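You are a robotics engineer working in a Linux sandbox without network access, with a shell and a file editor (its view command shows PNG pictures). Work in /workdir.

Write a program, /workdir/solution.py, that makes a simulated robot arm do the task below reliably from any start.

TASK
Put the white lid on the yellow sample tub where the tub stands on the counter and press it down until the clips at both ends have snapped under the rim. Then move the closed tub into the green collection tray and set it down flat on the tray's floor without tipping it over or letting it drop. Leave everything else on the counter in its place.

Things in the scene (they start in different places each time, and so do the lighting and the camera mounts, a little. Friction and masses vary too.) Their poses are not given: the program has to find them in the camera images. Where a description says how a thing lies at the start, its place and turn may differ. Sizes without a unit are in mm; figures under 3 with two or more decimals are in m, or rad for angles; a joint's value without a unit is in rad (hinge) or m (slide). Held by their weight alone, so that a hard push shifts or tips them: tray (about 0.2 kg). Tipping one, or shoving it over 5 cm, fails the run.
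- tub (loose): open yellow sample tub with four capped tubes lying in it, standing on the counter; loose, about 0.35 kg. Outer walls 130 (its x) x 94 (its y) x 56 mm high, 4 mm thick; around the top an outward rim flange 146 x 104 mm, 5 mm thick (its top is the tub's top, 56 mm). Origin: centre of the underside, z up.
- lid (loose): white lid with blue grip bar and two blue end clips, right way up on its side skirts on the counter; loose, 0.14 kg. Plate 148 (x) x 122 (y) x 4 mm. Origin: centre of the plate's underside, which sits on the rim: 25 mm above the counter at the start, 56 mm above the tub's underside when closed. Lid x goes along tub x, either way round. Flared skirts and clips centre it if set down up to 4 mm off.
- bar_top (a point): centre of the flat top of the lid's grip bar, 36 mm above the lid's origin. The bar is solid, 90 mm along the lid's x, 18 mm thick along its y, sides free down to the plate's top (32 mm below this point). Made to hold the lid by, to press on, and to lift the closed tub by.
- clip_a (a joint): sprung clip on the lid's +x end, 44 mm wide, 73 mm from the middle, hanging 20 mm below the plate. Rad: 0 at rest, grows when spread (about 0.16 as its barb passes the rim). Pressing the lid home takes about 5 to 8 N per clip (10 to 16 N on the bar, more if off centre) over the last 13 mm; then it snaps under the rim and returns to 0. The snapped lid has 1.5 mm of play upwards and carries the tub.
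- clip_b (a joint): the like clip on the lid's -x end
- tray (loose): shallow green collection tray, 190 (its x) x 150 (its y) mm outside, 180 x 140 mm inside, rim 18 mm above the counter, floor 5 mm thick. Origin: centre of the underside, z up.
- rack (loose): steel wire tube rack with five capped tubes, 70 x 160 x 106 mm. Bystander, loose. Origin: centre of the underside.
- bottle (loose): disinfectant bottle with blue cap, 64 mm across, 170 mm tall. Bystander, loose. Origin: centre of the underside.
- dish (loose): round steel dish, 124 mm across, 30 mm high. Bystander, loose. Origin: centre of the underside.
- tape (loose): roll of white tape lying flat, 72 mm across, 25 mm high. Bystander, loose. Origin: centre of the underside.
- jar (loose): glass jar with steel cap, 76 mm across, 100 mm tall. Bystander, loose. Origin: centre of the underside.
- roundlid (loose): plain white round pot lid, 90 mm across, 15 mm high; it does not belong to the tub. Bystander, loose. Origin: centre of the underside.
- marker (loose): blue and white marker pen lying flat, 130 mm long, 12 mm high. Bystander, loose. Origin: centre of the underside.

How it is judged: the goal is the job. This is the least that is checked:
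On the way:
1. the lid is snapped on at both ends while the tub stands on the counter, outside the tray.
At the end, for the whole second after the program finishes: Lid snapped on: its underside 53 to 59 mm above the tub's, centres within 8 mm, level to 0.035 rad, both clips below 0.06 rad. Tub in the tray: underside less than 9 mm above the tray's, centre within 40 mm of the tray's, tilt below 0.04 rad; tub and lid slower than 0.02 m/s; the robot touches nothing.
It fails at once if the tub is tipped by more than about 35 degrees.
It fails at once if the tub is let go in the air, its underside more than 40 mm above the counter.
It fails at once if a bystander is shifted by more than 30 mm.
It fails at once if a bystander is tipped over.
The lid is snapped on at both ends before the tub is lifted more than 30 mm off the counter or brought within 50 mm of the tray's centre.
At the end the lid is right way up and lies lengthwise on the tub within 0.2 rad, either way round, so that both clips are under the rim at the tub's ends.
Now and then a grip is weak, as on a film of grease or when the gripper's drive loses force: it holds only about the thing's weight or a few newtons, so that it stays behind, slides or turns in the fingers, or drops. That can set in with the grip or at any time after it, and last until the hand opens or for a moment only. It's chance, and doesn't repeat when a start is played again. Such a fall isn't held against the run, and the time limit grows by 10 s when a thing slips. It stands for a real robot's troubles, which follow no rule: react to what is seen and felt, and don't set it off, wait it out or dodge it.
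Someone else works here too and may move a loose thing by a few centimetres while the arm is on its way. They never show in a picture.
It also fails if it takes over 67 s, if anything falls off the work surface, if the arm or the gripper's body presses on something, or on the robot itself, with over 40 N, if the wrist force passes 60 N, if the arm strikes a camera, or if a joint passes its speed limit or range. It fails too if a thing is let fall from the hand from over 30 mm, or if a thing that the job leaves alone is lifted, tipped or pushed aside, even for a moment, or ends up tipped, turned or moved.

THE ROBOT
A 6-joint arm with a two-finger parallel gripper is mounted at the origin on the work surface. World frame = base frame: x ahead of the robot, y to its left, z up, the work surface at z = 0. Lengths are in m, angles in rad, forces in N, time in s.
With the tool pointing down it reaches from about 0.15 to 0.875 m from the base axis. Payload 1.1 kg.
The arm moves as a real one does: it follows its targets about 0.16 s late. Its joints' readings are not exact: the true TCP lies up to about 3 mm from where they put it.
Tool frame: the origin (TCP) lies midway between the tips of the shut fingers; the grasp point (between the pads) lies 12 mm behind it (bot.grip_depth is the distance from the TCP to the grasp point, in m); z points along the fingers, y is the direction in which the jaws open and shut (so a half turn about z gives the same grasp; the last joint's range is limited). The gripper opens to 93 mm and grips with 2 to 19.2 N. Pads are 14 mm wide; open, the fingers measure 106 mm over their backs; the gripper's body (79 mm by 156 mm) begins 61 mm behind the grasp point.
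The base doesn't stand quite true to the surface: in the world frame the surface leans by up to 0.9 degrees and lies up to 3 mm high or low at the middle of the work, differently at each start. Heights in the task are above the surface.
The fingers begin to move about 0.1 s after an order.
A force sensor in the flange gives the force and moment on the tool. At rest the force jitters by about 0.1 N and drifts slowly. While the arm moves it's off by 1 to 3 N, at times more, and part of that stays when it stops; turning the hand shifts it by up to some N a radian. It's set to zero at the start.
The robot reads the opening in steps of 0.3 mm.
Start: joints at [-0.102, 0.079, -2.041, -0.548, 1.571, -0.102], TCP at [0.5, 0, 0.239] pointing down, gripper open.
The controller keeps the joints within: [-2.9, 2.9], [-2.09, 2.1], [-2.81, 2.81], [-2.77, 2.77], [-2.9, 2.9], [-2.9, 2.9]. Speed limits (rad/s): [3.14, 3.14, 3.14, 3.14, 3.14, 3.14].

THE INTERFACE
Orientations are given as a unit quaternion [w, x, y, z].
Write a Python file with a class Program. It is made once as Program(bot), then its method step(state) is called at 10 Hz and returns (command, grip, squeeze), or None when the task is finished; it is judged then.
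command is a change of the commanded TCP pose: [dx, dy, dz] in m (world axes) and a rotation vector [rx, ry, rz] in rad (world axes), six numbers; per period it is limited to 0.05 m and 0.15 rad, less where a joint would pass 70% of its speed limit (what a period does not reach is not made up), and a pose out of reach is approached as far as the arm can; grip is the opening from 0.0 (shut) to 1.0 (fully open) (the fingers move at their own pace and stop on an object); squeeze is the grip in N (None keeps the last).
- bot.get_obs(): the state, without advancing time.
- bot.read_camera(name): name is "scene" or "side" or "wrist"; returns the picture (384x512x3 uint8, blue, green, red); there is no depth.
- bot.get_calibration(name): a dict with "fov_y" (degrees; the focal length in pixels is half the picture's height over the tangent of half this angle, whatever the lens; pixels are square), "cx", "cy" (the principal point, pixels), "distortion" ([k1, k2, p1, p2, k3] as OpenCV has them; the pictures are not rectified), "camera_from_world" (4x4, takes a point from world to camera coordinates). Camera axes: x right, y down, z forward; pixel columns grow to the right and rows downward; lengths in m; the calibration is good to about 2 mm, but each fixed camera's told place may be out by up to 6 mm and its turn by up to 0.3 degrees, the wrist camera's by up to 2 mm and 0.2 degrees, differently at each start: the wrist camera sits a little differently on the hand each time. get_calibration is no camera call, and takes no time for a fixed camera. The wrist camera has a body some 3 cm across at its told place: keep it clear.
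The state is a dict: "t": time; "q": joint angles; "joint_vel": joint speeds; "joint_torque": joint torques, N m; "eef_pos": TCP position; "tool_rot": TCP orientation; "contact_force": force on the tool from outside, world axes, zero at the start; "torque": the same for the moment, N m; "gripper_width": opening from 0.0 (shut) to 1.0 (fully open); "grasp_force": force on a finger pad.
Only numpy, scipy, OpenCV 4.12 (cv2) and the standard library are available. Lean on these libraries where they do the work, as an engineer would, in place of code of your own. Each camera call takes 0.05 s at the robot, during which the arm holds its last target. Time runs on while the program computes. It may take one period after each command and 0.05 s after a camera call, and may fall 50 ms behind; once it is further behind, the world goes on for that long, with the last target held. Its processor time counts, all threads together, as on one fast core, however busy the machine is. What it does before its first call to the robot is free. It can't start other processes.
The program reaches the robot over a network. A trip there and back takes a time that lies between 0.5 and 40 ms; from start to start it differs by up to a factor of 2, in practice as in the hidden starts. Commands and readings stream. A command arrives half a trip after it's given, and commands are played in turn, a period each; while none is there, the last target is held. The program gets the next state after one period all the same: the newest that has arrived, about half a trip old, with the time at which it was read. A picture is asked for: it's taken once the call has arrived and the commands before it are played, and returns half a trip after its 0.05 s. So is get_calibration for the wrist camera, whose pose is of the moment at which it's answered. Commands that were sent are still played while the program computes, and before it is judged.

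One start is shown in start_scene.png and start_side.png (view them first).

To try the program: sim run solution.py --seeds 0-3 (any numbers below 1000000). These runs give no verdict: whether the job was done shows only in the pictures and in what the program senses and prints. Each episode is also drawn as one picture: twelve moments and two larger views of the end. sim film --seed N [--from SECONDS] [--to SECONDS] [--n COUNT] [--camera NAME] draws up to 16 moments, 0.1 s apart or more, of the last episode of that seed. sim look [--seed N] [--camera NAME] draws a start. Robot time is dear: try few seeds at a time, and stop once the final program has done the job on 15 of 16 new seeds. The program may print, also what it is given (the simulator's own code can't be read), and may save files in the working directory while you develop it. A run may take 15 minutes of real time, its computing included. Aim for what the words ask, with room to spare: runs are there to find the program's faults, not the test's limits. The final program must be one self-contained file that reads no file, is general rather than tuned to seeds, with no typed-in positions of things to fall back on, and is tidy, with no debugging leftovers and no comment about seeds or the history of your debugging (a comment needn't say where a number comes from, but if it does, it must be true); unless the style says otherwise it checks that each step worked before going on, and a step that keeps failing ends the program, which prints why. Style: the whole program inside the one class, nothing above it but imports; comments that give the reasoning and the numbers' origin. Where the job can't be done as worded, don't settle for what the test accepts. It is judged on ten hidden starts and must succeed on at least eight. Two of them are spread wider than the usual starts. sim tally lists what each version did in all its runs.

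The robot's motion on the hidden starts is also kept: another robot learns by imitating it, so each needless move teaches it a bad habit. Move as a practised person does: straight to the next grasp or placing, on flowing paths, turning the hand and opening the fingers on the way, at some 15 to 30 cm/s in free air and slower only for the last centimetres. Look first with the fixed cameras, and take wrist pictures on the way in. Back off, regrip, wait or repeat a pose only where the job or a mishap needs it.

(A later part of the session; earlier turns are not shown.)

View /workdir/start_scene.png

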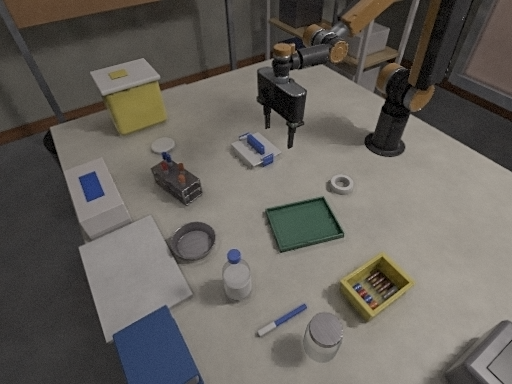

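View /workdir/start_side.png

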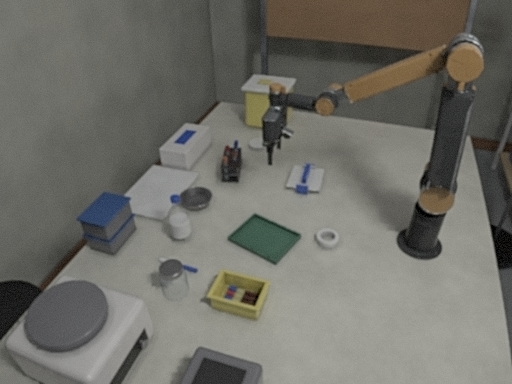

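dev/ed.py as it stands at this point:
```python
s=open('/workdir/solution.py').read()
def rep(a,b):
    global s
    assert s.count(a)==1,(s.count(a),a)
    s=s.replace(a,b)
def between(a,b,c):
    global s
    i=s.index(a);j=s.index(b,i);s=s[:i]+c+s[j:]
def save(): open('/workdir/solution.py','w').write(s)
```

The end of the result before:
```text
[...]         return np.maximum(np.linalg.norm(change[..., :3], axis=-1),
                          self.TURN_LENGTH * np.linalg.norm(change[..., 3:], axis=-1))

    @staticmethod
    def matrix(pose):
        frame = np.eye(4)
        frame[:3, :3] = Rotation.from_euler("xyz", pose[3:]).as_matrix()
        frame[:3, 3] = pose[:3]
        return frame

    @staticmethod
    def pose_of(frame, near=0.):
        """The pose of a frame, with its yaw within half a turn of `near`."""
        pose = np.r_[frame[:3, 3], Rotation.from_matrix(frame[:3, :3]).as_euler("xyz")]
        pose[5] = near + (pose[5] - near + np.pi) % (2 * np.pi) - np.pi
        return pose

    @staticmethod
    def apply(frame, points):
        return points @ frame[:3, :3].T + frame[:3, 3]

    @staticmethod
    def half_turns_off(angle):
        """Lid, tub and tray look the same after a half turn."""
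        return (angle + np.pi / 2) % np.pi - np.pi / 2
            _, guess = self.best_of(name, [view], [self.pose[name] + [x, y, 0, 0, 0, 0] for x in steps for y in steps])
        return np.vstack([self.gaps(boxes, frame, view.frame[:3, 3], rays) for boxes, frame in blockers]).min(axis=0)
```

```bash
cd /workdir && sed -n 1,260p solution.py
```

```bash
cd /workdir && sed -n 260,500p solution.py
```

```bash
cd /workdir && sed -n 500,760p solution.py; awk 'length>115{print FILENAME": "FNR": "length}' solution.py
```

```text
import itertools
from collections import Counter
from types import SimpleNamespace

import cv2
import numpy as np
from scipy.ndimage import gaussian_filter1d
from scipy.optimize import least_squares
from scipy.spatial.transform import Rotation
from scipy.special import expit


class Program:
    """Snaps the lid onto the sample tub and sets the closed tub into the tray.

    The grip bar is grasped once: it carries the lid, presses it home and carries the tub.
    Things are found by fitting box models to their colour in the pictures: first in the fixed
    cameras, then in wrist pictures on the way in, which also notice a thing that was moved.

    A pose is [x, y, z, roll, pitch, yaw]. The "hand" frame is the tool frame turned z-up, so
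    that a hand pointing down and the lid it holds have the same angles. The job is a generator
    that yields one hand pose per period.
    """

    class Mishap(Exception):
        """A step did not work and is to be tried again."""

    class Stuck(Exception):
        """The job cannot go on."""

    # ---- Models. A box is (centre, half size) in the thing's frame; sizes are the task's.
    # A coloured part has a third entry, the strength of its colour: upright faces show less.
    # The clips' blue tops and the bar's visible top were measured in wrist pictures. The tray's
    # rounded rim shows about 1 mm less green all round than its size.
    COLOUR = {"lid": "blue", "tub": "yellow", "tray": "green", "bottle": "blue"}
    PARTS = {
        "lid": [((0, 0, .0315), (.0442, .0089, .001), 1.), ((0, 0, .019), (.0442, .0089, .015), .5),
                ((.0746, 0, .0155), (.0037, .0217, .0005), 1.),
                ((-.0746, 0, .0155), (.0037, .0217, .0005), 1.)],
        "tub": [((0, 0, .0535), (.073, .052, .0025), 1.), ((0, 0, .028), (.065, .047, .028), .85)],
        "tray": [((0, 0, .009), (.094, .0738, .009), 1.)],
        "bottle": [((0, 0, .160), (.014, .014, .010), 1.)],     # only its cap is coloured
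    }
    # Area of a colour blob that could be the thing, m^2: from half hidden to seen corner on.
    BLOB_AREA = {"lid": (.0006, .008), "tub": (.002, .03), "tray": (.003, .045),
                 "bottle": (.0003, .0025)}
    # What hides other things: the lid's plate, bar and clips; the gripper's body and the wrist.
    LID_BODY = [((0, 0, .002), (.0745, .0615, .002)), ((0, 0, .020), (.045, .009, .016)),
                ((.072, 0, 0), (.007, .026, .019)), ((-.072, 0, 0), (.007, .026, .019))]
    HAND_BODY = [((0, 0, .115), (.040, .078, .042)), ((0, 0, .21), (.035, .035, .06))]
    CORNERS = np.array(list(itertools.product((-1, 1), repeat=3)))
    TILTED = .09            # rad; less is within the measuring error, and the clips even it out
    GOOD_MATCH = .45        # a thing in plain view scores 0.6 to 0.9, see match()
    BOTH_MATCH = .75        # summed over both fixed cameras; the pen, taken for the lid, gets 0.65

    # ---- Heights, m.
    LID_ON_COUNTER = .025   # also how far the skirts hang below the plate
    LID_ON_TUB = .056
    TRAY_FLOOR = .005
    GRASP_HEIGHT = .011     # TCP over the lid's origin: pads fully on the bar, tips 7 mm off the plate
    OVER_BYSTANDERS = .122  # the rack is 106 mm tall, the jar 100; the counter may be 8 mm off level
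    OVER_BOTTLE = .190      # the bottle is 170 mm tall
    BOTTLE_BERTH = .145     # its radius, the lid's half diagonal (96 mm) and a margin

    # ---- Motion and grip.
    PERIOD = .1
    CRUISE = .28            # m/s
    TURN_LENGTH = .25       # m of path that a radian counts as: at most 1.1 rad/s
    WRIST_RANGE = 2.7       # the last joint's range is 2.9
    OPEN = .65              # 60 mm: 21 mm to spare on each side of the bar
    SQUEEZE = 19.2          # all there is: friction has to pass on the pressing force
    TRIES = 4               # of each step

    def __init__(self, bot):
        cv2.setNumThreads(1)
        self.bot = bot
        self.state = bot.get_obs()
        self.lens = {name: bot.get_calibration(name) for name in ("scene", "side", "wrist")}
        self.mount = np.linalg.inv(self.lens["wrist"]["camera_from_world"] @ self.hand(self.state))
        self.target = self.pose_of(self.hand(self.state))   # the commanded hand pose
        self.velocity = np.zeros(6)                         # its last change
        self.opening = 1.
        self.pose = {}          # where each thing is believed to be
        self.held = None        # the lid's pose in the hand while the bar is gripped
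        self.closed = False     # the lid is snapped on
        self.upset = False      # the lid was dropped, so it may not lie level
        self.job = self.run()

    def step(self, state):
        self.state = state
        target = next(self.job, None)
        if target is None:
            return None
        turn = Rotation.from_euler("xyz", target[3:]) * Rotation.from_euler("xyz", self.target[3:]).inv()
        self.velocity, self.target = target - self.target, target
        return np.r_[self.velocity[:3], turn.as_rotvec()], self.opening, self.SQUEEZE

    # ------------------------------------------------------------------ the job

    def run(self):
        failures = Counter()
        try:
            self.survey()
            while True:
                try:
                    if self.held is None:
                        stage = "grasping the bar"
                        yield from self.grasp()
                    if not self.closed:
                        stage = "closing the tub"
                        yield from self.close_tub()
                    stage = "setting the tub into the tray"
                    yield from self.deliver()
                except self.Mishap as why:
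                    print(f"{self.state['t']:.1f} s, {stage}: {why}")
                    failures[stage] += 1
                    yield from self.brake()
                    if failures[stage] >= self.TRIES:
                        raise self.Stuck(f"{stage} failed {self.TRIES} times")
                    if self.held is None:
                        yield from self.regain_lid()
                if self.closed and self.held is None and self.tub_in_tray():
                    print("Done: the closed tub stands in the tray.")
                    return
        except self.Stuck as why:
            print(f"Stopped: {why}.")

    def survey(self):
        views = self.fixed_views()
        # These three are known to be there, so one clear view of each is enough.
        for name, height in (("lid", self.LID_ON_COUNTER), ("tub", 0.), ("tray", 0.)):
            if not self.search(name, views, [height], enough=self.GOOD_MATCH):
                raise self.Stuck(f"the {name} is not to be seen")
        self.search("bottle", views)    # if it is not found, all paths go high

    def grasp(self):
        """Takes the bar by its middle, and measures how the lid sits in the fingers."""
        self.opening = self.OPEN
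        ahead = ["lid", "tray"] if self.closed else ["lid", "tub", "tray"]
        # The last look is taken with the fingertips still 2 cm above the bar.
        yield from self.approach(ahead, self.GRASP_HEIGHT, hang=0., looks=(.15, .085, .045))
        self.opening = 0.
        yield self.target
        # While the fingers close: has someone moved the next thing?
        self.recheck(ahead[1])
        for _ in range(8):
            if self.width() < .020:
                break
            yield self.target
        self.held = np.array([0, 0, -self.GRASP_HEIGHT, 0, 0, 0.])
        # The bar is 18 mm thick. Held off centre, it would be pressed and carried lopsided.
        if not (.014 < self.width() < .023 and self.measure_grip(self.view("wrist"))
                and abs(self.held[0]) < .008):
            self.held = None
            raise self.Mishap("the bar is not squarely between the fingers")

    def close_tub(self):
        """Brings the lid over the tub, presses it home and checks that it lies down on the rim."""
        seat = self.lid_from_seat()
        # After a slip the lid may already lie in place, centred by its skirts.
        if np.hypot(*seat[:2]) > .012 or abs(seat[5]) > .12 or not -.020 < seat[2] < .016:
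            # The lid hides what is straight below it. Coming down at a slant from behind keeps
            # the tub's far end and both its corners in the wrist camera's view. The skirts run
            # along the slant, and it ends just before the clips' tips are level with the rim.
            yield from self.approach(["tub", "tray"], self.LID_ON_TUB + .022,
                                     hang=self.LID_ON_COUNTER, looks=(.058, .030), lead=-.028)
        rest = self.force()
        # The clips take 10 to 16 N, more if off centre: the second push is for that case.
        for push in (20., 32.):
            while (load := self.force() - rest) < push:
                gap = self.lid_from_seat()[2]
                if gap > .017 and load > 9.:
                    raise self.Mishap("the lid has landed on top of the rim")
                if gap < -.045:     # lower than the counter would stop it
                    raise self.Mishap("there is nothing under the lid")
                # The arm yields by about 1 mm per 5 N, and lags: make up half the shortfall.
                yield from self.lower(np.clip((push - load) * .0001, .0006, .002) + .001 * (gap > .010))
            self.check_grip(self.view("wrist"))
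            _, _, gap, _, tilt, _ = self.lid_from_seat()
            if gap < -.020:
                raise self.Mishap("the lid has missed the tub")
            # Both clips still up would hold the lid 13 mm high; one caught on the rim would tilt
            # it by 0.14 rad.
            if gap < .008 and abs(tilt) < self.TILTED:
                break
        else:
            if gap < .016:      # lifting by one clip could tip the tub: let go and grip afresh
                self.give_up_grip()
            raise self.Mishap("the lid does not go home")
        self.closed = True
        self.pose["tub"] = self.pose_of(self.tub_under(self.lid_frame()))
        self.recheck("tray")
        if self.held[2] < -.022 or self.held[4]:
            self.give_up_grip()
            raise self.Mishap("the bar has shifted too far in the fingers to carry the tub")

    def deliver(self):
        """Sets the closed tub down in the tray, lets go and lifts the fingers clear."""
        # The tray is longer than the lid, so its end is best seen from a little beyond it.
        yield from self.approach(["tray"], self.LID_ON_TUB + self.TRAY_FLOOR + .010,
                                 hang=self.LID_ON_TUB, looks=(.085, .030), lead=.008)
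        rest = self.force()
        for _ in range(20):
            if self.force() - rest > 4.:    # the floor has taken the weight of tub and lid
                break
            yield from self.lower(.002)
        else:
            raise self.Mishap("the tub meets no floor")
        yield self.eased()
        view = self.view("wrist")
        self.check_grip(view)
        self.locate("tray", view)
        if not self.tub_in_tray():
            raise self.Mishap("the tub has come down on the tray's rim")
        yield from self.let_go()
        view = self.view("wrist")
        self.locate("lid", view)
        self.locate("tray", view)
        if not self.tub_in_tray():
            raise self.Mishap("the tub does not stand inside the tray")

    def let_go(self):
        """Opens the hand and rises until the fingertips are well clear of the bar."""
        self.give_up_grip()
        self.opening = self.OPEN
        for _ in range(8):
            yield self.eased()      # under load, the opening fingers would drag the lid along
            if self.width() > .026:
                break
        height = self.pose["lid"][2] + .085
        if self.target[2] < height:
            yield from self.glide([np.r_[self.target[:2], height, 0, 0, self.target[5]]])
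        yield self.target

    def regain_lid(self):
        """After a miss or a drop: gets the empty hand out of the way and finds the lid again."""
        self.upset = True
        yield from self.let_go()
        found = self.find_lid()
        view = self.view("wrist")
        if not (self.refine("lid", view) or found):
            raise self.Stuck("the lid is not to be seen right way up")
        if self.closed:
            self.locate("tray", view)

    def lid_from_seat(self):
        """The lid's pose relative to where it sits when closed."""
        seat = self.pose_of(np.linalg.inv(self.matrix(self.pose["tub"])) @ self.lid_frame())
        seat[2] -= self.LID_ON_TUB
        seat[5] = self.half_turns_off(seat[5])
        return seat

    def tub_in_tray(self):
        """Whether the foot of the tub under the lid is within the tray's 180 x 140 mm floor."""
        tub = np.linalg.inv(self.matrix(self.pose["tray"])) @ self.tub_under(self.lid_frame())
        foot = self.apply(tub, self.CORNERS * (.065, .047, 0))
        return bool((abs(foot[:, :2]) < (.088, .068)).all() and foot[:, 2].mean() < .025)

    # ------------------------------------------------------------------ touch
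```

```text

    def width(self):
        return self.state["gripper_width"] * .093

    def force(self):
        """Upward force on the tool. It drifts, so only changes over a short time are used."""
        return self.state["contact_force"][2]

    def give_up_grip(self):
        """From now on the lid stays where it is instead of moving with the hand."""
        self.pose["lid"], self.held = self.pose_of(self.lid_frame()), None

    def check_grip(self, view=None):
        """The fingers shut when the bar has slid out; a wrist picture shows lesser slips."""
        if self.held is None:
            return
        if self.width() < .012:
            self.give_up_grip()
            self.pose["lid"][2] = self.LID_ON_TUB if self.closed else self.LID_ON_COUNTER
            raise self.Mishap("the bar has slipped out of the fingers")
        if view is not None:
            self.measure_grip(view)

    # ------------------------------------------------------------------ motion

    def approach(self, names, height, hang, looks, lead=0.):
        """Moves the lid, or the empty hand, to `height` above the origin of names[0].

        The path goes up, across and down in one sweep. `names` lists the things still to be
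        visited, `hang` is how far the load reaches below the lid's origin, `looks` are the
        distances from the end at which wrist pictures correct the aim, and `lead` shifts the
        top of the descent along the hand's x. The last look has to confirm the aim.
        """
        name = names[0]
        yaw = self.choose_yaw(names)

        def goal():
            pose = self.pose[name].copy()
            turned = yaw + self.half_turns_off(pose[5] - yaw)
            # A half turn reverses roll and pitch. A slight tilt is not followed.
            pose[3:5] *= np.cos(turned - pose[5]) * (abs(pose[3:5]) > self.TILTED)
            pose[5] = turned
            frame = self.matrix(pose) @ self.matrix([0, 0, height, 0, 0, 0])
            if self.held is not None:
                frame = frame @ np.linalg.inv(self.matrix(self.held))
            return self.pose_of(frame, near=yaw)

        def look(last):
            """Returns whether the aim holds, so that the hand can go on without stopping."""
            nonlocal peek
            before = goal()
            view = self.view("wrist")
            self.check_grip(view)
            seen = self.locate(name, view) if last else self.refine(name, view)
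            # If even the last look shows too little past the lid, try from a little further on.
            peek = np.sign(lead) * next(peeks) if last and not seen else 0.
            return seen and self.span(goal() - before) < .010

        peek, peeks = 0., itertools.cycle((.004, .014, -.008, .022))
        start, end = self.target, goal()
        forward = np.array([np.cos(end[5]), np.sin(end[5]), 0, 0, 0, 0])
        top = end[2] + looks[-1] + .025
        if np.hypot(*(end - start)[:2]) > .05:
            below = 0. if self.held is None else hang - self.held[2]
            top = max(top, self.clearance(start, end) + below)
        points = [end + lead * forward + [0, 0, top - end[2], 0, 0, 0], end]
        if start[2] < top:
            points.insert(0, np.r_[start[:2], top, start[3:]])
        yield from self.glide(points, lambda: goal() - end + peek * forward, looks, look,
                              weigh=self.closed and self.held is not None)

    def clearance(self, start, end):
        """The height that clears the bystanders on the straight line between two places."""
        if "bottle" in self.pose:
            line = np.linspace(start[:2], end[:2], 50)
            if np.linalg.norm(line - self.pose["bottle"][:2], axis=1).min() > self.BOTTLE_BERTH:
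                return self.OVER_BYSTANDERS
        return self.OVER_BOTTLE

    def choose_yaw(self, names):
        """Each thing can be met either way round. Returns the hand's yaw at the first of them,
        such that the whole tour takes the least turning that the last joint allows."""
        places = np.array([self.pose[name] for name in names])
        # With the hand pointing down, the last joint is the first joint less the hand's yaw.
        here = self.state["eef_pos"]
        base = self.state["q"][0] + np.arctan2(places[:, 1], places[:, 0]) - np.arctan2(here[1], here[0])

        # To be turned away from the bottle: at the lid the wrist camera, which comes down to the
        # bottle's height, and at the tub the lid's rear end on its slanting way down.
        overhang = np.array([[{"lid": self.mount[0, 3], "tub": -.09, "tray": 0.}[name]] for name in names])

        def cost(yaws):
            total = abs(np.diff(np.r_[self.target[5], yaws])).sum()
            total += 100 * (abs(base - yaws) > self.WRIST_RANGE).sum()
            if "bottle" in self.pose:
                tips = places[:, :2] + overhang * np.c_[np.cos(yaws), np.sin(yaws)]
                total += 10 * (np.linalg.norm(tips - self.pose["bottle"][:2], axis=1) < .075).sum()
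            return total

        nearest = self.half_turns_off(places[:, 5])
        tours = itertools.product((-np.pi, 0, np.pi), repeat=len(names))
        return min((nearest + tour for tour in tours), key=cost)[0]

    def plan(self, points):
        """A path through the points with rounded corners: lengths, poses and speed limits."""
        points = np.array([self.target, *points])
        knots = np.r_[0, np.cumsum(self.span(np.diff(points, axis=0)) + 1e-6)]
        along = np.linspace(0, knots[-1], int(knots[-1] / .002) + 3)
        path = np.column_stack([np.interp(along, knots, column) for column in points.T])
        # Smoothing over 25 mm cuts a corner by 1 cm. Mirroring keeps the ends where they are.
        pad = 60
        path = np.pad(path, ((pad, pad), (0, 0)), "reflect", reflect_type="odd")
        path = gaussian_filter1d(path, 12.5, axis=0)[pad:-pad]
        along = np.r_[0, np.cumsum(self.span(np.diff(path, axis=0)) + 1e-9)]
        bend = np.linalg.norm(np.gradient(np.gradient(path[:, :3], along, axis=0), along, axis=0), axis=1)
        # At most 1.5 m/s^2 sideways, and 0.9 rad/s about the base, which the last joint has to
        # undo on top of the hand's own turn. Braking is at 0.25 m/s^2, down to 2 cm/s.
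        limit = np.minimum(np.sqrt(1.5 / (bend + 1e-6)), .9 * np.hypot(path[:, 0], path[:, 1]))
        limit = np.r_[np.minimum(limit, self.CRUISE)[:-1], .02]
        reach = np.minimum.accumulate((limit ** 2 + .5 * along)[::-1])[::-1]
        return along, path, np.sqrt(reach - .5 * along)

    def glide(self, points, correction=lambda: np.zeros(6), looks=(), look=None, weigh=False):
        """Follows the path through the points, blending in `correction` as the looks change it."""
        along, path, limit = self.plan(points)
        looks, doubts = list(looks), 0
        done, speed, shift = 0., 0., np.zeros(6)
        start, forces, waiting = self.target, [], False
        while done < along[-1]:
            lag = correction() - shift
            due = looks and along[-1] - done <= looks[0] + speed * self.PERIOD / 2
            if self.span(lag) < .002 if waiting else due:
                last = len(looks) == 1
                waiting = not look(last) and last
                doubts += waiting
                if doubts > 4:
                    raise self.Mishap("the wrist camera does not confirm the aim")
                if not waiting:
                    looks.pop(0)
                lag = correction() - shift
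            speed = 0. if waiting else min(speed + .09, np.interp(done + speed * self.PERIOD / 2, along, limit))
            done = min(done + speed * self.PERIOD, along[-1])
            shift = shift + lag * min(.6, .012 / (self.span(lag) + 1e-9))
            yield np.array([np.interp(done, along, column) for column in path.T]) + shift
            self.check_grip()
            # The sensor is off by up to 3 N in motion; a jump of 9 N on the way down is a touch.
            forces = [*forces[-4:], self.force()] if self.velocity[2] < 0 else []
            if forces and forces[-1] - min(forces) > 9.:
                raise self.Mishap("something is in the way")
            if weigh and self.state["eef_pos"][2] > start[2] + .05:
                weigh = False
                self.check_tub_lifted()

    def lower(self, distance):
        yield self.target - [0, 0, distance, 0, 0, 0]
        self.check_grip()

    def eased(self):
        """The target, drawn back to where the hand really is, but for a light touch."""
        target = self.target.copy()
        target[2] = max(target[2], self.state["eef_pos"][2] - .002)
        return target

    def brake(self):
        """Comes to rest, without going any further down."""
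        if self.velocity[2] < 0:
            yield self.eased()
        while self.span(self.velocity) > .004:
            step = self.velocity * .4
            step[2] = max(step[2], 0.)
            yield self.target + step

    # ------------------------------------------------------------------ seeing

    def view(self, camera):
        """Takes a picture: its pinhole camera, its three colour maps and the hand at that time."""
        before = self.bot.get_obs()
        image = self.bot.read_camera(camera)
        self.state = after = self.bot.get_obs()
        # The picture is from the start of the call's 0.05 s, and the arm moves on meanwhile.
        share = np.clip(1 - .05 / max(after["t"] - before["t"], .05), 0, 1)
        first = self.pose_of(self.hand(before))
        hand = self.matrix(first + share * (self.pose_of(self.hand(after), near=first[5]) - first))
        lens = self.lens[camera]
        focal = image.shape[0] / 2 / np.tan(np.radians(lens["fov_y"]) / 2)
        inner = np.array([[focal, 0, lens["cx"]], [0, focal, lens["cy"]], [0, 0, 1]])
        image = cv2.undistort(image, inner, lens["distortion"]).astype(np.float32)
        # The brightest third of any picture is counter or lid: that is taken as white.
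        sample = image[::8, ::8].reshape(-1, 3)
        light = sample.min(axis=1)
        b, g, r = cv2.split(image / np.median(sample[light >= np.percentile(light, 65)], axis=0))
        # Green is taken relative to the brightness, since the tray's walls are nearly black.
        colours = {"blue": b - np.maximum(r, g), "yellow": np.minimum(r, g) - b,
                   "green": 1.5 * (g - np.maximum(r, (r + b) / 2)) / (g + .15)}
        fingers = [((0, side * (self.width() / 2 + .006), .038), (.010, .008, .039)) for side in (-1, 1)]
        if camera == "wrist":
            frame, cover = hand @ self.mount, fingers
        else:
            frame, cover = np.linalg.inv(lens["camera_from_world"]), fingers + self.HAND_BODY
        return SimpleNamespace(inner=inner, frame=frame, colours=colours, hand=hand, cover=cover,
                               close=camera == "wrist")

    def fixed_views(self):
        return [self.view("scene"), self.view("side")]

    def aligned_views(self):
        """The fixed cameras' calibration alone can put a distant thing 25 mm off. Once the wrist
        camera has placed the lid, each is turned until it sees the lid in that place too."""
        views = self.fixed_views()
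        for view in views:
            lid = self.pose_of(self.lid_frame(view.hand))
            fit = self.fit("lid", [view], lid, [.015, .015, .015, 0, 0, 0], (.005, .002))
            if fit.match > self.GOOD_MATCH:
                eye = view.frame[:3, 3]
                turn, _ = Rotation.align_vectors(lid[:3] - eye, fit.pose[:3] - eye)
                view.frame[:3, :3] = turn.as_matrix() @ view.frame[:3, :3]
        return views

    def search(self, name, views, heights=(0.,), height_doubt=.005, enough=BOTH_MATCH):
        """Looks for a thing anywhere within reach. Every blob of its colour and size is tried at
        eight turns, and the best guesses are fitted to both pictures. The two matches must add up
        to `enough`."""
        middle = np.mean([part[0][2] for part in self.PARTS[name]])
        smallest, largest = self.BLOB_AREA[name]
        guesses = []
        for view, height in itertools.product(views, heights):
            mask = (view.colours[self.COLOUR[name]] > .09).astype(np.uint8)
            _, _, stats, centres = cv2.connectedComponentsWithStats(mask)
            rays = np.c_[centres, np.ones(len(centres))] @ (view.frame[:3, :3] @ np.linalg.inv(view.inner)).T
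            depths = (height + middle - view.frame[2, 3]) / rays[:, 2]
            areas = stats[:, cv2.CC_STAT_AREA] * (depths / view.inner[0, 0]) ** 2
            for x, y, _ in (view.frame[:3, 3] + depths[:, None] * rays)[
                    (depths > 0) & (areas > smallest) & (areas < largest)]:
                if x > 0 and .15 < np.hypot(x, y) < .9:
                    poses = [np.array([x, y, height, 0, 0, turn]) for turn in np.arange(8) * np.pi / 8]
                    guesses.append(self.best_of(name, views, poses))
        guesses.sort(key=lambda guess: -guess[0])
        doubt = [.03, .03, height_doubt, 0, 0, .5]
        fits = [self.fit(name, views, pose, doubt, (.008, .002))
                for score, pose in guesses[:3] if score > .6 * guesses[0][0]]
        best = max(fits, key=lambda fit: fit.match, default=None)
```

```text
        best = max(fits, key=lambda fit: fit.match, default=None)
        if best is None or best.match < enough:
            return False
        self.pose[name] = best.pose
        return True

    def recheck(self, name, gain=.25):
        """Looks for a thing near its last place, in case it has been moved. Unlike a blob's
        centre, this start is not led astray when the hand hides part of the thing."""
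        views = self.aligned_views()
        steps = np.linspace(-.04, .04, 5)
        x, y, _, _, _, yaw = self.pose[name]
        poses = [np.array([x + dx, y + dy, 0, 0, 0, yaw + turn])
                 for dx, dy, turn in itertools.product(steps, steps, (-.3, 0, .3))]
        fit = self.fit(name, views, self.best_of(name, views, poses)[1], [.02, .02, .005, 0, 0, .2], (.006, .002))
        # The arm may be in the way of these pictures, so the new place must match better by `gain`.
        if fit.match > max(self.BOTH_MATCH, self.score(name, views, self.pose[name]) + gain):
            self.pose[name] = fit.pose

    def best_of(self, name, views, poses):
        """The summed match and the pose of the best of some poses close together."""
        patches = [self.patch(name, view, np.mean(poses, axis=0), .005, .07) for view in views]
        scores = [sum(self.match(patch, pose) for patch in patches) for pose in poses]
        return max(scores), poses[np.argmax(scores)]

    def find_lid(self):
        heights = [self.LID_ON_TUB] if self.closed else [self.LID_ON_COUNTER, self.LID_ON_TUB]
        return self.search("lid", self.fixed_views(), heights, height_doubt=.015)

    def locate(self, name, view):
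        """Like refine(), but asks the fixed cameras if the wrist picture does not show the thing."""
        if self.refine(name, view):
            return True
        if name == "lid":
            self.find_lid()
        else:
            self.recheck(name, gain=0.)
        return False

    def refine(self, name, view):
        """Corrects a thing's pose from a wrist picture. Returns whether that pinned it down."""
        tilt = .2 if name == "lid" and self.upset else 0.
        doubt = [.02, .02, .015 if tilt else .004, tilt, tilt, .2]
        blurs = (.008, .003, .001)
        fit = self.fit(name, [view], self.pose[name], doubt, blurs)
        if name == "lid" and fit.match < .65:
            # If the lid was moved, its thin blue parts may lie beyond the fit's reach.
            steps = np.linspace(-.048, .048, 9)
            _, guess = self.best_of(name, [view], [self.pose[name] + [x, y, 0, 0, 0, 0] for x in steps for y in steps])
            fit = max(fit, self.fit(name, [view], guess, doubt, blurs), key=lambda fit: fit.match)
        # A partly hidden outline can also fit a wrong pose. That shows as a leap beyond all doubt.
        leap = abs(fit.pose - self.pose[name]) > 3.5 * np.array(doubt) + 1e-9
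        if leap.any() or fit.match < self.GOOD_MATCH or fit.error[:2].max() > .0025 or fit.error[5] > .03:
            return False
        if name != "lid" and not self.end_explained(name, view, fit.pose):
            return False
        self.pose[name] = fit.pose
        return True

    def end_explained(self, name, view, pose):
        """Of tub and tray only a strip shows beyond the lid. A fit to it counts if the thing's
        end is within the picture and hardly any of its colour is left outside the model."""
        frame, patch = self.matrix(pose), self.patch(name, view, pose, .001, .05)
        if patch is None or self.project(patch.parts, frame, view)[0][:, 1].min() < 12:
            return False
        outside = self.gaps(patch.parts, frame, patch.eye, patch.rays).min(axis=0) > .004
        coloured = patch.seen > .5
        return (coloured & outside).sum() < .06 * coloured.sum()

    def measure_grip(self, view):
        """Fits the lid in the hand's frame. It can slide and swing between the pads, but hardly
        leave their plane. Lid and tub are measured by one camera, so its mounting error cancels."""
        # Near the fingers the bar mirrors the hand: only its tip and the clip beyond are used.
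        local = SimpleNamespace(**{**vars(view), "frame": self.mount, "hand": np.eye(4),
                                   "cover": [((-.03, 0, .02), (.055, .04, .03))]})
        doubt, blurs = [.015, .002, .008, 0, 0, .005], (.006, .002, .001)
        fit = self.fit("lid", [local], self.held, doubt, blurs)
        if fit.match < self.GOOD_MATCH or self.span(fit.pose - self.held) > .006:
            # The clip has moved, and one end alone does not tell a slide from a swing.
            # The fixed cameras see both ends, and so the lid's pitch to about 0.05 rad.
            views = self.fixed_views()
            lid = self.pose_of(self.lid_frame(views[0].hand))
            pitch = self.fit("lid", views, lid, [.008, .008, .008, 0, .2, 0], (.005, .002)).pose[4]
            swing = self.held[4] + pitch - lid[4]
            guess = np.r_[self.held[:4], swing if abs(swing) > self.TILTED else 0., self.held[5]]
            fit = self.fit("lid", [local], guess, doubt, blurs)
        if fit.match < self.GOOD_MATCH:
            return False
        self.held = fit.pose
        return True

    def check_tub_lifted(self):
        """The proof that the clips hold: the tub has left its place and hangs under the lid."""
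        view = self.view("scene")
        hanging = self.pose_of(self.tub_under(self.lid_frame(view.hand)))
        if self.score("tub", [view], self.pose["tub"]) > max(self.score("tub", [view], hanging), self.GOOD_MATCH):
            self.closed = False
            raise self.Mishap("the tub did not come up with the lid")

    def fit(self, name, views, guess, doubt, blurs):
        """Least-squares fit of the model's soft silhouette to the colour maps, from coarse to fine.
        `doubt` is the guess's standard deviation, 0 for what is known."""
        guess, doubt = np.array(guess, float), np.array(doubt)
        axes = np.diag(doubt)[doubt > 0]
        x = np.zeros(len(axes))

        def residuals(x):
            frame = self.matrix(guess + x @ axes)
            terms = [x]
            for p in patches:
                drawn = (p.strengths * expit(-1.7 * self.gaps(p.parts, frame, p.eye, p.rays) / p.soft)).max(axis=0)
                terms.append(p.weight * (drawn - p.seen))
            return np.concatenate(terms)

        for blur in blurs:
            pose = guess + x @ axes
            patches = [p for view in views if (p := self.patch(name, view, pose, blur, 3 * blur + .008))]
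            for p in patches:   # only pixels near an outline tell anything
                near = abs(self.gaps(p.parts, self.matrix(pose), p.eye, p.rays)).min(axis=0) < 3.5 * p.soft
                p.rays, p.seen = p.rays[:, near], p.seen[near]
            result = least_squares(residuals, x, method="lm", ftol=3e-3, max_nfev=8 * (len(x) + 1))
            x = result.x
        pose = guess + x @ axes
        return SimpleNamespace(
            pose=pose, error=np.sqrt(np.diag(np.linalg.inv(result.jac.T @ result.jac))) @ axes,
            match=self.score(name, views, pose))

    def score(self, name, views, pose):
        return sum(self.match(self.patch(name, view, pose, .002, .022), pose) for view in views)

    def match(self, patch, pose):
        """How much more of the colour there is inside the model than in a band around it."""
        blind = .3      # out of view is neither for nor against
        if patch is None:
            return blind
        gap = self.gaps(patch.parts, self.matrix(pose), patch.eye, patch.rays).min(axis=0)
        inside, around = patch.seen[gap < 0], patch.seen[(gap > .006) & (gap < .022)]
        return inside.mean() - around.mean() if min(inside.size, around.size) > 3 else blind

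    def patch(self, name, view, pose, blur, margin):
        """The viewing rays within `margin` of a thing and the colour on each, blurred by `blur`
        (both in m), leaving out those that the hand or the lid may block."""
        frame, eye, parts = self.matrix(pose), view.frame[:3, 3], list(self.PARTS[name])
        if name == "lid":   # a clip's outer face shows only from well beyond that end
            x, _, z = self.apply(np.linalg.inv(frame), eye)
            if abs(x) - .078 > .25 * z:
                parts.append(((np.sign(x) * .0746, 0, -.002), (.0037, .0217, .018), .65))
        pixels, depths = self.project(parts, frame, view)
        if depths.min() < .02:
            return None
        scale = view.inner[0, 0] / depths.mean()    # pixels per m
        colour = view.colours[self.COLOUR[name]]
        border = 7      # rectifying leaves a black seam
        low = np.maximum(pixels.min(axis=0) - margin * scale, border).astype(int)
        high = np.minimum(pixels.max(axis=0) + margin * scale, np.array(colour.shape[::-1]) - border).astype(int)
        soft = np.hypot(blur * scale, 1.8)      # the cameras themselves smear colour by 2 pixels
        stride = int(round(soft))
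        columns, rows = (high - low) // stride
        if min(columns, rows) < 2:
            return None
        # One ray through the middle of each cell of stride x stride pixels.
        u, v = np.meshgrid(*(start + (np.arange(count) + .5) * stride - .5
                             for start, count in zip(low, (columns, rows))))
        rays = view.frame[:3, :3] @ np.linalg.inv(view.inner) @ np.stack([u.ravel(), v.ravel(), np.ones(u.size)])
        free = self.miss_blockers(name, view, rays).reshape(rows, columns) > (stride / 2 + 2) / scale
        if not free.any():
            return None
        seen = colour[low[1]:low[1] + rows * stride, low[0]:low[0] + columns * stride]
        seen = self.coverage(seen, seen[stride // 2::stride, stride // 2::stride][free],
                             fill=name == "tub" and view.close)
        seen = cv2.resize(seen, (columns, rows), interpolation=cv2.INTER_AREA)
        # Blocked cells must not bleed into the others: blur the free ones only.
        total, share = (cv2.GaussianBlur(np.float32(cells), (0, 0), blur * scale / stride)[free]
                        for cells in (seen * free, free))
        # The weight makes 50 pixels of outline count as one measurement good to 0.7 pixels.
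        return SimpleNamespace(eye=eye, rays=rays[:, free.ravel()], seen=total / share, soft=soft / scale,
                               parts=parts, strengths=np.array([[part[2]] for part in parts]),
                               weight=stride * np.sqrt(.14 * soft))

    def project(self, boxes, frame, view):
        """The pixels and depths of the boxes' corners."""
        corners = np.vstack([np.add(box[0], self.CORNERS * box[1]) for box in boxes])
        corners = self.apply(np.linalg.inv(view.frame) @ frame, corners) @ view.inner.T
        return corners[:, :2] / corners[:, 2:], corners[:, 2]

    @staticmethod
    def coverage(colour, sample, fill):
        """Scales a colour map from the counter's tint to the thing's own strength of colour,
        both taken from `sample`, so that an outline is at one half in any light."""
        tint = np.clip(np.percentile(sample, 20), 0, .06)
        strong = sample[sample > tint + .05]
        full = max(np.percentile(strong, 75) - tint if strong.size > 3 else 0., .09)
        covered = np.float32(np.clip((colour - tint) / full, 0, 1))
        if fill:    # the tub's model is solid, so paint over the tubes that lie in it
            outlines, _ = cv2.findContours(np.uint8(covered > .55), cv2.RETR_EXTERNAL, cv2.CHAIN_APPROX_SIMPLE)
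            solid = np.zeros_like(covered)
            for outline in outlines:
                cv2.fillConvexPoly(solid, cv2.convexHull(outline), 1.)
            covered = np.maximum(covered, cv2.erode(solid, np.ones((7, 7))))
        return covered

    def miss_blockers(self, name, view, rays):
        """By how much each ray misses all that may stand in front of the named thing."""
        blockers = [(view.cover, view.hand)]
        if name != "lid":
            blockers.append((self.LID_BODY, self.lid_frame(view.hand)))
        if name == "tray" and self.closed:
            blockers.append((self.PARTS["tub"], self.tub_under(self.lid_frame(view.hand))))
        return np.vstack([self.gaps(boxes, frame, view.frame[:3, 3], rays) for boxes, frame in blockers]).min(axis=0)

    @staticmethod
    def gaps(boxes, frame, eye, rays):
        """By how much each ray misses each box, in m; negative for a hit. This is the
        separating-axis test: the line is compared with the box along each of the box's axes."""
        j, k = [1, 2, 0], [2, 0, 1]
        along = frame[:3, :3].T @ rays
        length = np.sqrt(along[j] ** 2 + along[k] ** 2 + 1e-12)
        a, b = along[j] / length, along[k] / length
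        origin = ((eye - frame[:3, 3]) @ frame[:3, :3] - [box[0] for box in boxes])[:, :, None]
        half = np.array([box[1] for box in boxes])[:, :, None]
        return (abs(origin[:, j] * b - origin[:, k] * a) - half[:, j] * abs(b) - half[:, k] * abs(a)).max(axis=1)

    # ------------------------------------------------------------------ geometry

    def hand(self, state):
        frame = np.eye(4)
        frame[:3, :3] = Rotation.from_quat(state["tool_rot"], scalar_first=True).as_matrix() * (1, -1, -1)
        frame[:3, 3] = state["eef_pos"]
        return frame

    def lid_frame(self, hand=None):
        """Where the lid is; if it is held, with the hand as it is now or as given."""
        if self.held is None:
            return self.matrix(self.pose["lid"])
        return (self.hand(self.state) if hand is None else hand) @ self.matrix(self.held)

    def tub_under(self, lid):
        return lid @ self.matrix([0, 0, -self.LID_ON_TUB, 0, 0, 0])

    def span(self, change):
        """The length of a change of pose: the longer of its shift and its turn."""
        return np.maximum(np.linalg.norm(change[..., :3], axis=-1),
                          self.TURN_LENGTH * np.linalg.norm(change[..., 3:], axis=-1))

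    @staticmethod
    def matrix(pose):
        frame = np.eye(4)
        frame[:3, :3] = Rotation.from_euler("xyz", pose[3:]).as_matrix()
        frame[:3, 3] = pose[:3]
        return frame

    @staticmethod
    def pose_of(frame, near=0.):
        """The pose of a frame, with its yaw within half a turn of `near`."""
        pose = np.r_[frame[:3, 3], Rotation.from_matrix(frame[:3, :3]).as_euler("xyz")]
        pose[5] = near + (pose[5] - near + np.pi) % (2 * np.pi) - np.pi
        return pose

    @staticmethod
    def apply(frame, points):
        return points @ frame[:3, :3].T + frame[:3, 3]
solution.py: 548: 119
solution.py: 708: 117
```

```bash
cd /workdir && python3 - <<'E'
import sys
sys.path.insert(0,'dev')
from ed import *
rep('''            _, guess = self.best_of(name, [view], [self.pose[name] + [x, y, 0, 0, 0, 0] for x in steps for y in steps])
''','''            poses = [self.pose[name] + [x, y, 0, 0, 0, 0] for x, y in itertools.product(steps, steps)]
            _, guess = self.best_of(name, [view], poses)
''')
rep('''        return np.vstack([self.gaps(boxes, frame, view.frame[:3, 3], rays) for boxes, frame in blockers]).min(axis=0)
''','''        eye = view.frame[:3, 3]
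        return np.vstack([self.gaps(boxes, frame, eye, rays) for boxes, frame in blockers]).min(axis=0)
''')
rep('''        """Follows the path through the points, blending in `correction` as the looks change it."""
''','''        """Follows the path through the points, blending in `correction` as the looks change it.
        With `lifts_tub`, it checks on the way up that the tub has come along."""
''')
save()
E
sed -i 's/weigh=/lifts_tub=/; s/if weigh and/if lifts_tub and/; s/^\( *\)weigh = False/\1lifts_tub = False/' solution.py; grep -n "weigh\|lifts_tub" solution.py; sim run solution.py --seeds 100-103
```

```text
204:            if self.force() - rest > 4.:    # the floor has taken the weight of tub and lid
329:                              lifts_tub=self.closed and self.held is not None)
382:    def glide(self, points, correction=lambda: np.zeros(6), looks=(), look=None, lifts_tub=False):
384:        With `lifts_tub`, it checks on the way up that the tub has come along."""
410:            if lifts_tub and self.state["eef_pos"][2] > start[2] + .05:
411:                lifts_tub = False
613:                terms.append(p.weight * (drawn - p.seen))
676:        # The weight makes 50 pixels of outline count as one measurement good to 0.7 pixels.
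679:                               weight=stride * np.sqrt(.14 * soft))
seed 100: ran (14.95 s, 0.28 s of it while the program computed)
  peaks (forces smoothed over 0.04 s; joint_speed as a share of its limit): {'wrist_N': 22.55, 'joint_speed': 0.39}
  printed:
    Done: the closed tub stands in the tray.
seed 101: ran (14.98 s, 0.33 s of it while the program computed)
  peaks (forces smoothed over 0.04 s; joint_speed as a share of its limit): {'wrist_N': 21.96, 'joint_speed': 0.27}
  printed:
    Done: the closed tub stands in the tray.
seed 102: ran (14.1 s, 0.33 s of it while the program computed)
  peaks (forces smoothed over 0.04 s; joint_speed as a share of its limit): {'wrist_N': 21.92, 'joint_speed': 0.23}; upsets: ['lid was moved 26 mm at 1.1 s']
  printed:
    Done: the closed tub stands in the tray.
seed 103: ran (14.83 s, 0.38 s of it while the program computed)
  peaks (forces smoothed over 0.04 s; joint_speed as a share of its limit): {'wrist_N': 25.68, 'joint_speed': 0.33}; upsets: ['lid was moved 18 mm at 0.8 s']
  printed:
    Done: the closed tub stands in the tray.
seed 100 drawn, picture: /workdir/pics/film_51_100.png
seed 101 drawn, picture: /workdir/pics/film_51_101.png
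seed 102 drawn, picture: /workdir/pics/film_51_102.png
seed 103 drawn, picture: /workdir/pics/film_51_103.png
4 run
```

View /workdir/pics/film_51_100.png

View /workdir/pics/film_51_101.png

View /workdir/pics/film_51_102.png

View /workdir/pics/film_51_103.png

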